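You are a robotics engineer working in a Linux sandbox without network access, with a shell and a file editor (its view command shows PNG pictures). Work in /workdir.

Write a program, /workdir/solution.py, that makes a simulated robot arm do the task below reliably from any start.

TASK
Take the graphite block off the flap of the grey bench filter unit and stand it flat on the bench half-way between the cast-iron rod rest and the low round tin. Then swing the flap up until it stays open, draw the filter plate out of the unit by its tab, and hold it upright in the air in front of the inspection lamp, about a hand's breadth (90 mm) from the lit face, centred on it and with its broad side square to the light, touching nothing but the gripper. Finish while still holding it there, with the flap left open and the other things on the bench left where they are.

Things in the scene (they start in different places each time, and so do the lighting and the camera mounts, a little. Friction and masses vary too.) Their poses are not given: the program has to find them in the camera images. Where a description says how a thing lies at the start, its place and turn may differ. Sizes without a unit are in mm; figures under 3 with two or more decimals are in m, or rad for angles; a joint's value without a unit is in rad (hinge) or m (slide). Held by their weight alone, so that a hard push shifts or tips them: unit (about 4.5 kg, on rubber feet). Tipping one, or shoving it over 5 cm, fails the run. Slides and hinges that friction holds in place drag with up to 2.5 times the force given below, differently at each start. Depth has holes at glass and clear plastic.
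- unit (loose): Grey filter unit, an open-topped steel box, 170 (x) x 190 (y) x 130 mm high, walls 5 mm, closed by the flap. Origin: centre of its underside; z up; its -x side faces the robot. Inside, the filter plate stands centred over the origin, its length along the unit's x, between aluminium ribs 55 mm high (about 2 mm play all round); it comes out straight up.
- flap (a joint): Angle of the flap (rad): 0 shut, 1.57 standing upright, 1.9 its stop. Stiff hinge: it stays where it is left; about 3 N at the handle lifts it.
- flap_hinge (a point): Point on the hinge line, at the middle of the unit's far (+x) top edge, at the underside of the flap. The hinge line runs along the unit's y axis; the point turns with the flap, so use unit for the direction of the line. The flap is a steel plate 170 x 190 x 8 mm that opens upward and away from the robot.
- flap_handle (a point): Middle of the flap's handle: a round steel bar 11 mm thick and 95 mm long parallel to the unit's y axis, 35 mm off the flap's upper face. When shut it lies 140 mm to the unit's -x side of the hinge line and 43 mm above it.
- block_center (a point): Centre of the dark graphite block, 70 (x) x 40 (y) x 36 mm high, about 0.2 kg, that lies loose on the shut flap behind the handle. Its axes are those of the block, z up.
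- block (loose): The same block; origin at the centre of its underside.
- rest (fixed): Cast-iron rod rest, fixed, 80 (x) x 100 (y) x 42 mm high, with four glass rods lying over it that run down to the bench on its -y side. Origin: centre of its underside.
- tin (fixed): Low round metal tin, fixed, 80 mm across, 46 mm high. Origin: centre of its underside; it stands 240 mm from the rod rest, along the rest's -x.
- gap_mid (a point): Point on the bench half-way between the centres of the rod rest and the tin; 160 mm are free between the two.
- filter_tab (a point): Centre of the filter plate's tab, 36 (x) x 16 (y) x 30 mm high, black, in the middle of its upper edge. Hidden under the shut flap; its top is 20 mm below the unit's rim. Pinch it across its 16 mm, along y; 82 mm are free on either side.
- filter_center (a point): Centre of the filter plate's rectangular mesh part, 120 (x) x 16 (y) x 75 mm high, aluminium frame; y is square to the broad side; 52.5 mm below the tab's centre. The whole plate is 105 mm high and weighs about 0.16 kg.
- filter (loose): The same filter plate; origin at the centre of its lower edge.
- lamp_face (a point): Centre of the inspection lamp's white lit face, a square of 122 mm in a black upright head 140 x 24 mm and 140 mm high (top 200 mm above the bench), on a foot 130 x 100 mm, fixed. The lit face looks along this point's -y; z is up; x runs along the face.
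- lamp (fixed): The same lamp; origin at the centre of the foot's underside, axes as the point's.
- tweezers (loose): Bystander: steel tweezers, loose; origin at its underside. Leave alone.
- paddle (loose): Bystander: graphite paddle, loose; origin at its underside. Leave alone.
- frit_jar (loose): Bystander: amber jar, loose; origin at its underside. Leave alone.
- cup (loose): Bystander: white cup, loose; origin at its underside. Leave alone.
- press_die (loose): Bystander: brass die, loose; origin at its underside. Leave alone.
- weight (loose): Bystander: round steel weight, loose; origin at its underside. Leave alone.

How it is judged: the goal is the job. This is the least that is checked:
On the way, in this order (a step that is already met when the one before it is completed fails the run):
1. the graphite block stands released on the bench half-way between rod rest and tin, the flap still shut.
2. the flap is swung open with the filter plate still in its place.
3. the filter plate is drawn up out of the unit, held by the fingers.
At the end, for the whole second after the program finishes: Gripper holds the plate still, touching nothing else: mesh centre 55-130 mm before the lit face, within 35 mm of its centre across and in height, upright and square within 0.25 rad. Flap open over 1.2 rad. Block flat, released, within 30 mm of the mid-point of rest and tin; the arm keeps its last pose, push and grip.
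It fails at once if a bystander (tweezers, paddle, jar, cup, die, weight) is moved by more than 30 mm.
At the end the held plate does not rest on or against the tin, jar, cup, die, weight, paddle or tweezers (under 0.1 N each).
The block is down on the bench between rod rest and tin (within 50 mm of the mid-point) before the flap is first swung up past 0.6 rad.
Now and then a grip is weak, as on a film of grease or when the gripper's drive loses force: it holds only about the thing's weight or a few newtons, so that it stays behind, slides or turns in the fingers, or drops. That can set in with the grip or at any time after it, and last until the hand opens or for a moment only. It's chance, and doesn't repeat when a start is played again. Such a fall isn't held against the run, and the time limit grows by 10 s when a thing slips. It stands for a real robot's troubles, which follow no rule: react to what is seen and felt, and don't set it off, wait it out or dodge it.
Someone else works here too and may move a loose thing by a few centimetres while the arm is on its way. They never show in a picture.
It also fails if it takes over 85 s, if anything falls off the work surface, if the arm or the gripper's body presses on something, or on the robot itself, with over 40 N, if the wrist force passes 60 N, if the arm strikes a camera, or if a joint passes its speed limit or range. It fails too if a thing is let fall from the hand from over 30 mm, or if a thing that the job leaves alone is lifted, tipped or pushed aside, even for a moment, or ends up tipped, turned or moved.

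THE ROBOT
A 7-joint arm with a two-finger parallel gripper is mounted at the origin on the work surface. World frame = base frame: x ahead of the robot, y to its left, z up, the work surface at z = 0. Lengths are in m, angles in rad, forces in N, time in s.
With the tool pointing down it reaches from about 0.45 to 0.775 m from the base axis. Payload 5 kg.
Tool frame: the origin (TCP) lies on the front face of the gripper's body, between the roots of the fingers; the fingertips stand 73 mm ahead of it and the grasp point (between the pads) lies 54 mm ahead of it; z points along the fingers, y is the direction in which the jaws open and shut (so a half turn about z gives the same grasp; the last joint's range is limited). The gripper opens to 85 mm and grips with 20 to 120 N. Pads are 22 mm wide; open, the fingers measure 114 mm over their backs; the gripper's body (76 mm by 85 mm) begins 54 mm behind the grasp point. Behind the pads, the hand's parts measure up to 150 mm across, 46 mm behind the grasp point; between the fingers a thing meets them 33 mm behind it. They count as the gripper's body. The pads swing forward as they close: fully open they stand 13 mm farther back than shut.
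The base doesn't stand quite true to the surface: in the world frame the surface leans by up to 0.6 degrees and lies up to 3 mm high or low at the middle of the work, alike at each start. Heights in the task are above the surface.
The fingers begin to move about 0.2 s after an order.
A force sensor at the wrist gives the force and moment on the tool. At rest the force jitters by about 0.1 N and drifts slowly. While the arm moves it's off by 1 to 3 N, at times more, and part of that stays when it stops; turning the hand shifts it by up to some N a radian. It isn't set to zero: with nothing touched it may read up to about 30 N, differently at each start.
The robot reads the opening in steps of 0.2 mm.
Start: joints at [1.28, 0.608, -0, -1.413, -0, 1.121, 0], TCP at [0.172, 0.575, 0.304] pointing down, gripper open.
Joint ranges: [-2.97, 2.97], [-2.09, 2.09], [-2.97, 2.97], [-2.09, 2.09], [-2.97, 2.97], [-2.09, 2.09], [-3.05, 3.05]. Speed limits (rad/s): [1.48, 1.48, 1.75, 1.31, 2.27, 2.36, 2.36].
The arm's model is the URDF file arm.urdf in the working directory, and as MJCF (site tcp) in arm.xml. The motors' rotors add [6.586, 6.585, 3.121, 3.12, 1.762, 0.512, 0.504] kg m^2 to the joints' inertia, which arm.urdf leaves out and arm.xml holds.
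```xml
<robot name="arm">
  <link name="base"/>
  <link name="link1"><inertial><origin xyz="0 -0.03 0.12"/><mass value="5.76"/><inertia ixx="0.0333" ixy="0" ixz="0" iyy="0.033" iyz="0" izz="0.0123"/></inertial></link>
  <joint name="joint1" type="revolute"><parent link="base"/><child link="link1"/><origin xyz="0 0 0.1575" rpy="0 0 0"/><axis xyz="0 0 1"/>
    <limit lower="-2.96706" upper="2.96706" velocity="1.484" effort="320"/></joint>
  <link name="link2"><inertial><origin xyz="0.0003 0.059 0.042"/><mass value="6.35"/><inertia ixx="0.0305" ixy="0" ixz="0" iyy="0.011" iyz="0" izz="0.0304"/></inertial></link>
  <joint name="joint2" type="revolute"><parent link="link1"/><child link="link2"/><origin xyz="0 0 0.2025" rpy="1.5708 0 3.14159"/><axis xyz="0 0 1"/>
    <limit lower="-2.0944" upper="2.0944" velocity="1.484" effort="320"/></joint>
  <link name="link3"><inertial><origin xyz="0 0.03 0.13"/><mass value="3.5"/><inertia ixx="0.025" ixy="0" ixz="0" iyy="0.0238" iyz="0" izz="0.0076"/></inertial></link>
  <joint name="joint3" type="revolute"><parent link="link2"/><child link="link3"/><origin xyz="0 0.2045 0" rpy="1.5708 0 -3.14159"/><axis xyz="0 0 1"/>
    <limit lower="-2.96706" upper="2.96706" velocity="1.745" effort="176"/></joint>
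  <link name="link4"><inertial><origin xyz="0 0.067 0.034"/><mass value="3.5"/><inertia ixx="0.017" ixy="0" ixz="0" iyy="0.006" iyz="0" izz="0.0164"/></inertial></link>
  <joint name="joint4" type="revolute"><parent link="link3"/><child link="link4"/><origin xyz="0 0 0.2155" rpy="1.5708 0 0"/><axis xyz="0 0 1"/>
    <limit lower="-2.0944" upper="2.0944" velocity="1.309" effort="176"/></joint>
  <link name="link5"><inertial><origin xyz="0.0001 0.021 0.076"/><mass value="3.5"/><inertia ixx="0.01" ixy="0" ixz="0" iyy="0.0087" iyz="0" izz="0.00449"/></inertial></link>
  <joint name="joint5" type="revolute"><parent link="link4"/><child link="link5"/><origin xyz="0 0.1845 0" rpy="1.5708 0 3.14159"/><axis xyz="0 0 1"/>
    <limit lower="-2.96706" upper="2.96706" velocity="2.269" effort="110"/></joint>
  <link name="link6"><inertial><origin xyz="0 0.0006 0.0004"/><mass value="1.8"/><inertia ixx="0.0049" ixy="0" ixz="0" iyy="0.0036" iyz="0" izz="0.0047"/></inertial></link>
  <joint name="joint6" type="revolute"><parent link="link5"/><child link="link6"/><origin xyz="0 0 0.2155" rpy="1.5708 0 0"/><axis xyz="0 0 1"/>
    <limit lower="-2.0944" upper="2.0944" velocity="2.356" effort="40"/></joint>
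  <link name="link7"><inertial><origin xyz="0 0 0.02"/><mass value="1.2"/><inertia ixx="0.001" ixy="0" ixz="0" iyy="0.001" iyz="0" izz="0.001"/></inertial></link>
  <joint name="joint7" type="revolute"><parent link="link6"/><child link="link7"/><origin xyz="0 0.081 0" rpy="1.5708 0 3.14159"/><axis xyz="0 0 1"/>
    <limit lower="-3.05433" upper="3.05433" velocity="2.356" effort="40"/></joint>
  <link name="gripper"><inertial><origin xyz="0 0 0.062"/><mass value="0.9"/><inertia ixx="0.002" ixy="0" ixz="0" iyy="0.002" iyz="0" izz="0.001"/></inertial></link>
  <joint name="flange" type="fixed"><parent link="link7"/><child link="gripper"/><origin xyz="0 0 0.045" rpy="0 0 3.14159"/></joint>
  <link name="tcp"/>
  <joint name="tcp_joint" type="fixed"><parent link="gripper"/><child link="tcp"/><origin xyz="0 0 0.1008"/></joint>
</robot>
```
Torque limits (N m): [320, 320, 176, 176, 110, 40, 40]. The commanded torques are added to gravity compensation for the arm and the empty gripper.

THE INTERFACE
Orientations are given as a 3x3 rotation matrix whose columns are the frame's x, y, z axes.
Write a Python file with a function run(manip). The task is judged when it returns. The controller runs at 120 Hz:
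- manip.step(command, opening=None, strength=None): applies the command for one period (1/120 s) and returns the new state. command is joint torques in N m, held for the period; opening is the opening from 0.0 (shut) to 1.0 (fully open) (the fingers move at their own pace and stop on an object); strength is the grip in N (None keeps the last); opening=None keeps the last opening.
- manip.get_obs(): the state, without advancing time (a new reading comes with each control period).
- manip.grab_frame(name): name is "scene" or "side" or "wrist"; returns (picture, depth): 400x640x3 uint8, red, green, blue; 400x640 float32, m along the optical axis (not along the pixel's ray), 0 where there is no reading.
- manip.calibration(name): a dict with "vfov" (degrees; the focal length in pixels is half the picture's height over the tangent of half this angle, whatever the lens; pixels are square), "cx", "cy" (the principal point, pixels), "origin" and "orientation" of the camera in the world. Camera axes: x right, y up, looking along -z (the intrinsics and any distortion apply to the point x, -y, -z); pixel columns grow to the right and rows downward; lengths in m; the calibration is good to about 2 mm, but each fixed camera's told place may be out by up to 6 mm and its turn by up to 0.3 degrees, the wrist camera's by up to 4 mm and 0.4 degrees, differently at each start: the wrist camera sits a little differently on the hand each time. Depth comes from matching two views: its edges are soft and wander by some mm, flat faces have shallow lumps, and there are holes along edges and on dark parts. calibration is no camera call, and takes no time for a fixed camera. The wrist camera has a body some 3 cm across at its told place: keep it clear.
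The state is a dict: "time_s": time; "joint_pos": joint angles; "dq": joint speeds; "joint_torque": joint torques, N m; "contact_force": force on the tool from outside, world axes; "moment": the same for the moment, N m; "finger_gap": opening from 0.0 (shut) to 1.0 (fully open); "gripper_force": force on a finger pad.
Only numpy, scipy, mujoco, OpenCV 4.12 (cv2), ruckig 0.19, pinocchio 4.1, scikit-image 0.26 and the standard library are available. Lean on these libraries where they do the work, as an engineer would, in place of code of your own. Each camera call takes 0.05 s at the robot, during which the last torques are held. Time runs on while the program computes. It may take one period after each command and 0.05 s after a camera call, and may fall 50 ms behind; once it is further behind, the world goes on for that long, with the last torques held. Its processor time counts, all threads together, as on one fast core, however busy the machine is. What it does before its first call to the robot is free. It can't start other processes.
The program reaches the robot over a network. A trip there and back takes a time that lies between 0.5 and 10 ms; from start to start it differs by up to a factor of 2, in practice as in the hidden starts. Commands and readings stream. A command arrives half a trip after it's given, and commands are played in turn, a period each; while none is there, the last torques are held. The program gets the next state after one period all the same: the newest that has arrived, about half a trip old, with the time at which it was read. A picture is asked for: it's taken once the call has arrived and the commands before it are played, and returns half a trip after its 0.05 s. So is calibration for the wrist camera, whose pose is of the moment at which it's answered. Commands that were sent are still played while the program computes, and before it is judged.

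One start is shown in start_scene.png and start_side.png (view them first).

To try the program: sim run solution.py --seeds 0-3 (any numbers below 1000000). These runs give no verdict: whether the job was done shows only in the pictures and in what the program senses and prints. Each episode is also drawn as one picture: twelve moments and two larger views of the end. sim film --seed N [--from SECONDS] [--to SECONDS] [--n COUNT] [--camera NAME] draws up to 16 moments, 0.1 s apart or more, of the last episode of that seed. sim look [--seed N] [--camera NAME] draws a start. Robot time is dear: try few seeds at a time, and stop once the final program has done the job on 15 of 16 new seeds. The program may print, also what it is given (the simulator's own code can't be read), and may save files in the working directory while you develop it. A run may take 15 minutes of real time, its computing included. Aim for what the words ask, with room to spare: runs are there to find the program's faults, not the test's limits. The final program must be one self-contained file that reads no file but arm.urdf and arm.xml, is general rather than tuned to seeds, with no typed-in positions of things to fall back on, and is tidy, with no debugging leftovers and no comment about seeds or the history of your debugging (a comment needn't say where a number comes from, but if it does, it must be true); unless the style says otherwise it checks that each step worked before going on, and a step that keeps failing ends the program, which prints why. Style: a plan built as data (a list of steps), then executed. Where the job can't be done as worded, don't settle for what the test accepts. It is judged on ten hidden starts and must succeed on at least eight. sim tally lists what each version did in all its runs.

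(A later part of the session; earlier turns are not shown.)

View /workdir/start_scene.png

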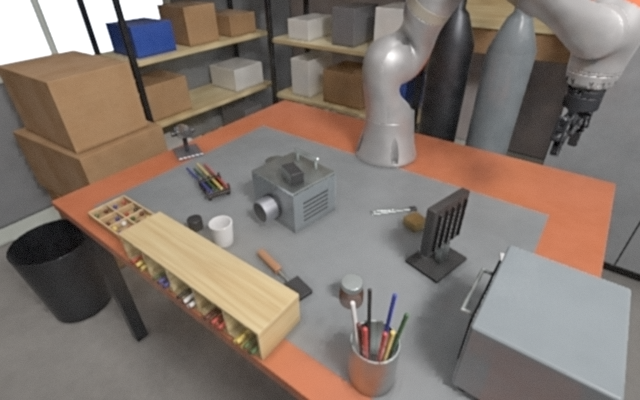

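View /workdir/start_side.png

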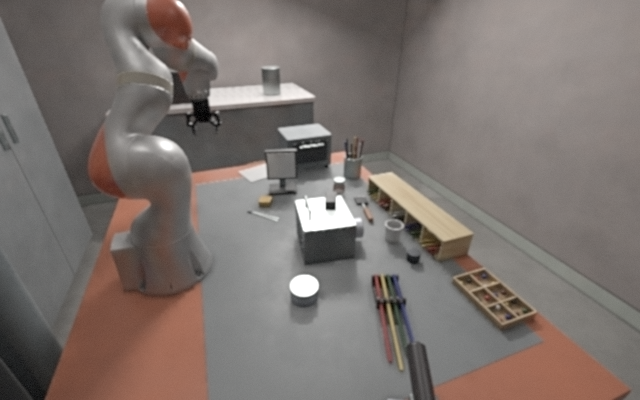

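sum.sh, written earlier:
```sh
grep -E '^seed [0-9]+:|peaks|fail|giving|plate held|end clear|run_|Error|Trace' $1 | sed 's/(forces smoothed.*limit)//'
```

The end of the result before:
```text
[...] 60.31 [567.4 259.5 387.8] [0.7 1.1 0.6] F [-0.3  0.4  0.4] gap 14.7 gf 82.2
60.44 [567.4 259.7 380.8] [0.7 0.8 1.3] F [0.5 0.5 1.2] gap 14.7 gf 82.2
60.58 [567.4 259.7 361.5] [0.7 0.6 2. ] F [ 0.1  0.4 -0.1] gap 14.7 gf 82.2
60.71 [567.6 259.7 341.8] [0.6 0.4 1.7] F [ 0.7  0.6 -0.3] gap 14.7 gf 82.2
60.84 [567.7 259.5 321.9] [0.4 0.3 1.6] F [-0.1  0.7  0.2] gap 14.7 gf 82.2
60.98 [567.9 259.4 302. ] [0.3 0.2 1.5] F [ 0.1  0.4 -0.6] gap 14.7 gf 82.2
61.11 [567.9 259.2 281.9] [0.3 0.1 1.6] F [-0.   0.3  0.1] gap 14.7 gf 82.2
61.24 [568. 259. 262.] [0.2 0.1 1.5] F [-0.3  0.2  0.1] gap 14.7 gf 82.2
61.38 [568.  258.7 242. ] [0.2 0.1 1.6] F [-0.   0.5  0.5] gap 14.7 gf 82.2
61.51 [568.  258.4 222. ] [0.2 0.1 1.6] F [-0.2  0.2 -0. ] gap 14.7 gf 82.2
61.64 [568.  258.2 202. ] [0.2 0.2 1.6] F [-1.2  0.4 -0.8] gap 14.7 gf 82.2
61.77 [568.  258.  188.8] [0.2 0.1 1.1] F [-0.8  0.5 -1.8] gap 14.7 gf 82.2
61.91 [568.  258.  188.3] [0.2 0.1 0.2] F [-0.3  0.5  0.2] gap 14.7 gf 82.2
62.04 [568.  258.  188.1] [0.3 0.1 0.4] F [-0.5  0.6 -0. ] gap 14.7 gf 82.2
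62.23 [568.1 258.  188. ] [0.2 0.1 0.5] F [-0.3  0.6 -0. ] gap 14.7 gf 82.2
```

```bash
cd /workdir; md5sum solution.py; sim run solution.py --seeds 1000-1007 > dev/f1.txt; bash dev/sum.sh dev/f1.txt; grep drawn dev/f1.txt
```

```text
417a930720e88bdb2aec6d7e582b3a3c  solution.py
seed 1000: ran (47.57 s, 0.05 s of it while the program computed)
  peaks : {'wrist_N': 7.39, 'joint_speed': 0.65}
    plate held 90 mm before the lit face, -0 mm across, -1 mm up
seed 1001: ran (48.12 s)
  peaks : {'wrist_N': 13.79, 'joint_speed': 0.65}
    plate held 91 mm before the lit face, +0 mm across, -0 mm up
seed 1002: ran (45.13 s)
  peaks : {'wrist_N': 8.61, 'joint_speed': 0.65}
    plate held 90 mm before the lit face, -0 mm across, -0 mm up
seed 1003: ran (59.38 s)
  peaks : {'wrist_N': 8.0, 'joint_speed': 0.65}
     14.0 s  failed to take the block off the flap: the grip on the block was weak
    plate held 90 mm before the lit face, -0 mm across, -1 mm up
seed 1004: ran (47.38 s)
  peaks : {'wrist_N': 7.89, 'joint_speed': 0.65}
    plate held 83 mm before the lit face, -0 mm across, -1 mm up
seed 1005: ran (45.65 s)
  peaks : {'wrist_N': 8.92, 'joint_speed': 0.65}
    plate held 64 mm before the lit face, +0 mm across, +10 mm up
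seed 1006: ran (46.83 s)
  peaks : {'wrist_N': 10.03, 'joint_speed': 0.65}
    plate held 90 mm before the lit face, -0 mm across, -1 mm up
seed 1007: ran (46.38 s)
  peaks : {'wrist_N': 8.2, 'joint_speed': 0.65}
    plate held 90 mm before the lit face, -0 mm across, -0 mm up
seed 1000 drawn, picture: /workdir/pics/film_54_1000.png
seed 1001 drawn, picture: /workdir/pics/film_54_1001.png
seed 1002 drawn, picture: /workdir/pics/film_54_1002.png
seed 1003 drawn, picture: /workdir/pics/film_54_1003.png
seed 1004 drawn, picture: /workdir/pics/film_54_1004.png
seed 1005 drawn, picture: /workdir/pics/film_54_1005.png
seed 1006 drawn, picture: /workdir/pics/film_54_1006.png
seed 1007 drawn, picture: /workdir/pics/film_54_1007.png
```

```bash
cd /workdir; sim run solution.py --seeds 1008-1015 > dev/f2.txt; bash dev/sum.sh dev/f2.txt; python - <<'EOF'
import cv2,glob,numpy as np
for k,(a,b) in enumerate(((1000,1008),(1008,1016))):
    T=[cv2.resize(cv2.imread(glob.glob('pics/film_*_%d.png'%s)[-1])[675:],None,fx=.8,fy=.8,interpolation=cv2.INTER_AREA) for s in range(a,b)]
    cv2.imwrite('dev/%s.png'%'ab'[k],np.vstack([np.hstack(T[i:i+2]) for i in range(0,8,2)]))
EOF
```

View /workdir/dev/a.png

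View /workdir/dev/b.png

```text
seed 1008: ran (55.32 s)
  peaks : {'wrist_N': 8.98, 'joint_speed': 0.65}
     42.3 s  failed to draw out the filter plate: the grip on the filter plate was weak
    plate held 90 mm before the lit face, -0 mm across, -1 mm up
seed 1009: ran (55.38 s)
  peaks : {'wrist_N': 8.71, 'joint_speed': 0.65}
     13.3 s  failed to take the block off the flap: the grip on the block was weak
    plate held 92 mm before the lit face, -0 mm across, -1 mm up
seed 1010: ran (47.09 s, 0.05 s of it while the program computed)
  peaks : {'wrist_N': 10.41, 'joint_speed': 0.65}
    plate held 90 mm before the lit face, -0 mm across, -1 mm up
seed 1011: ran (46.33 s)
  peaks : {'wrist_N': 7.53, 'joint_speed': 0.65}
    plate held 90 mm before the lit face, +0 mm across, -0 mm up
seed 1012: ran (47.58 s, 0.15 s of it while the program computed)
  peaks : {'wrist_N': 9.85, 'joint_speed': 0.65}
    plate held 90 mm before the lit face, -0 mm across, -1 mm up
seed 1013: ran (46.93 s)
  peaks : {'wrist_N': 9.97, 'joint_speed': 0.65}
    plate held 90 mm before the lit face, -0 mm across, -1 mm up
seed 1014: ran (48.3 s)
  peaks : {'wrist_N': 8.29, 'joint_speed': 0.65}
    plate held 90 mm before the lit face, -0 mm across, -0 mm up
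seed 1015: ran (56.87 s, 0.05 s of it while the program computed)
  peaks : {'wrist_N': 14.49, 'joint_speed': 0.65}
     43.7 s  failed to draw out the filter plate: the grip on the filter plate was weak
    plate held 90 mm before the lit face, -0 mm across, -1 mm up
```

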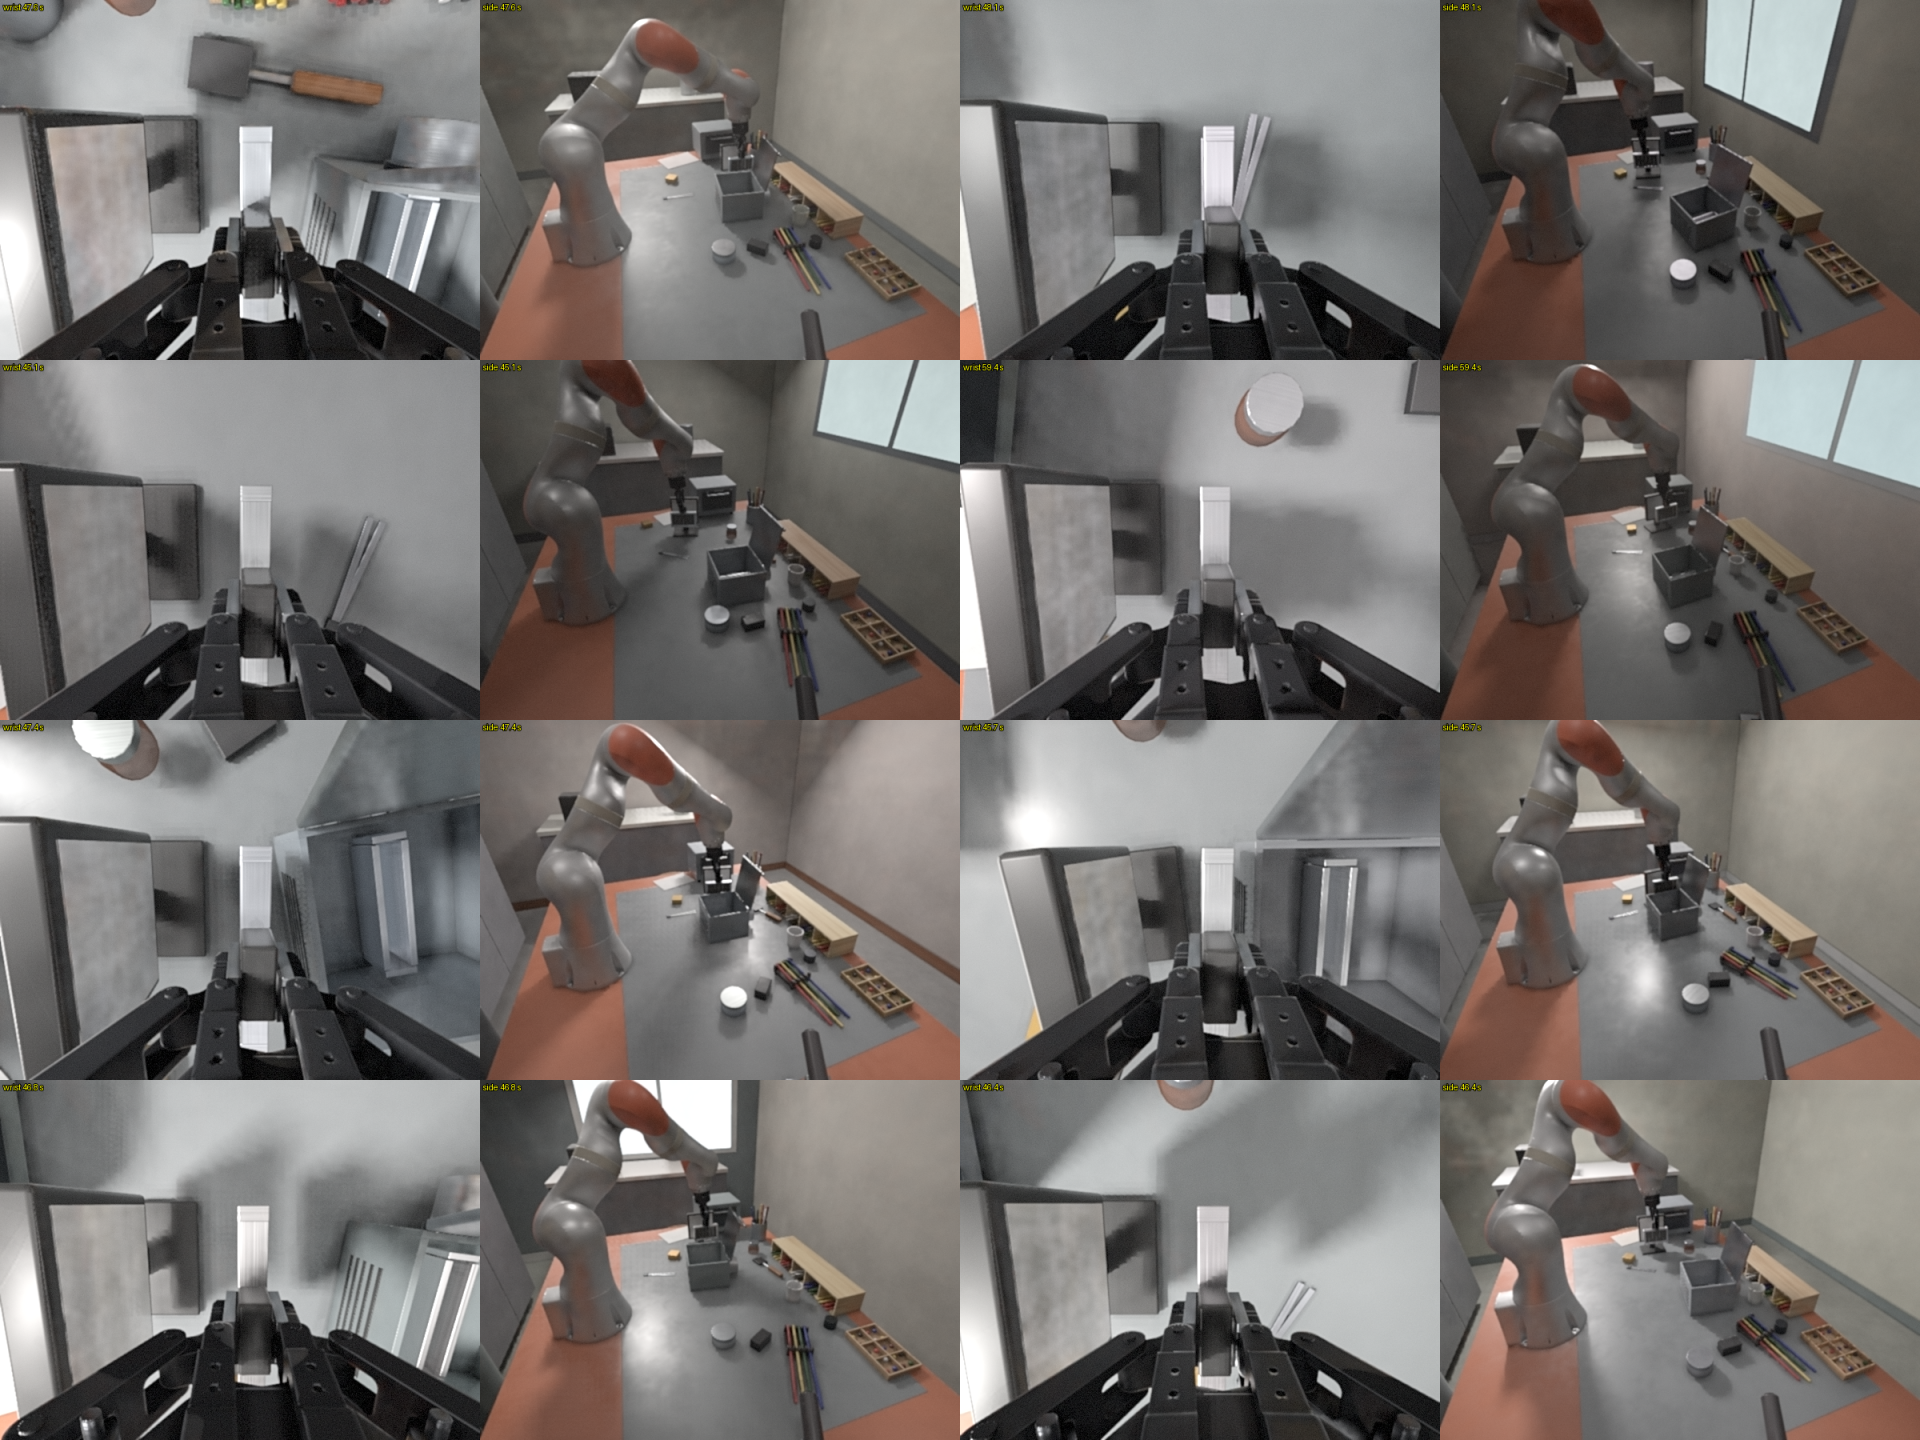

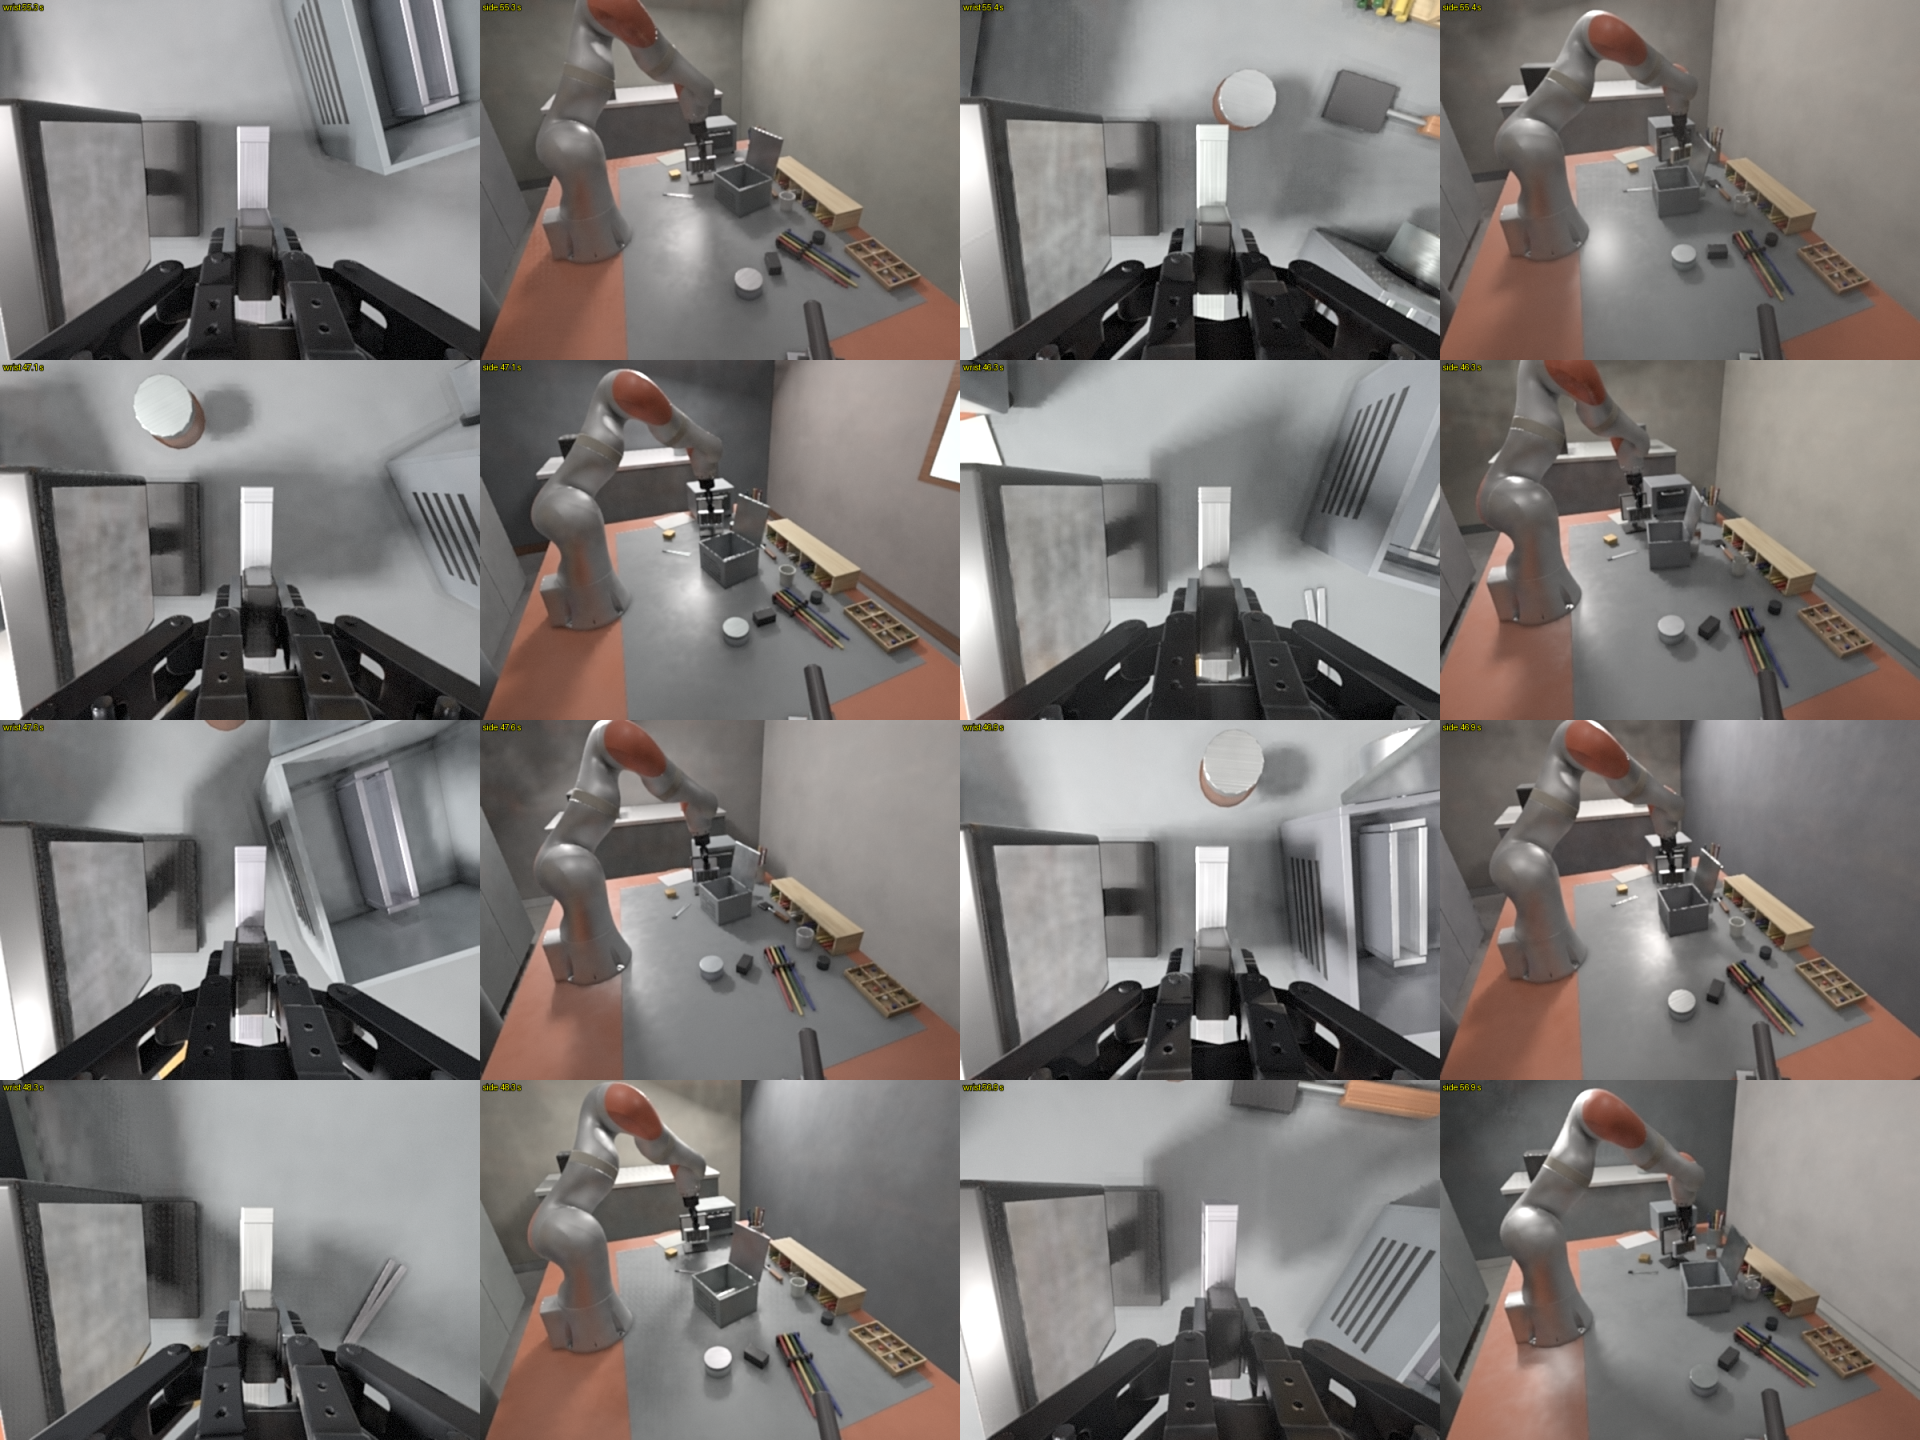

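```bash
cd /workdir; md5sum solution.py; sim tally | tail -8; grep -niE 'seed|debug|todo|pickle|open\(' solution.py; python - <<'EOF'
import ast,re
s=open('solution.py').read(); t=ast.parse(s)
names=[n.name for n in ast.walk(t) if isinstance(n,(ast.FunctionDef,ast.ClassDef))]+re.findall(r'\b[A-Z_]{4,}\b',s)
print({n for n in names if len(re.findall(r'\b'+n+r'\b',s))<2})
EOF
```

```text
417a930720e88bdb2aec6d7e582b3a3c  solution.py
version 4, dev/dbg.py: 2 runs, on seeds 0-1; peak wrist force 12 N, highest fall 0 mm, largest shift of a thing to be left alone 0 mm
version 5, dev/dbg.py: 6 runs, on seeds 2-7; peak wrist force 9 N, highest fall 0 mm, largest shift of a thing to be left alone 0 mm
version 6, dev/dbg.py: 10 runs, on seeds 3-5,8-14; peak wrist force 14 N, highest fall 0 mm, largest shift of a thing to be left alone 0 mm
version 7, dev/dbg.py: 8 runs, on seeds 3,6-7,9-13; peak wrist force 19 N, highest fall 216 mm, largest shift of a thing to be left alone 18 mm
version 8, dev/dbg.py: 4 runs, on seeds 3,6-7,9; peak wrist force 13 N, highest fall 182 mm, largest shift of a thing to be left alone 0 mm
version 9, dev/dbg.py: 4 runs, on seeds 3,6-7,9; peak wrist force 17 N, highest fall 181 mm, largest shift of a thing to be left alone 21 mm
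version 10, dev/dbg.py: 1 runs, on seeds 8; peak wrist force 8 N, highest fall 0 mm, largest shift of a thing to be left alone 0 mm
version 11, solution.py as it stands: 16 runs, on seeds 1000-1015; peak wrist force 14 N, highest fall 0 mm, largest shift of a thing to be left alone 0 mm
{'MORPH_OPEN', 'run', 'CC_STAT_AREA', 'MORPH_CLOSE'}
```

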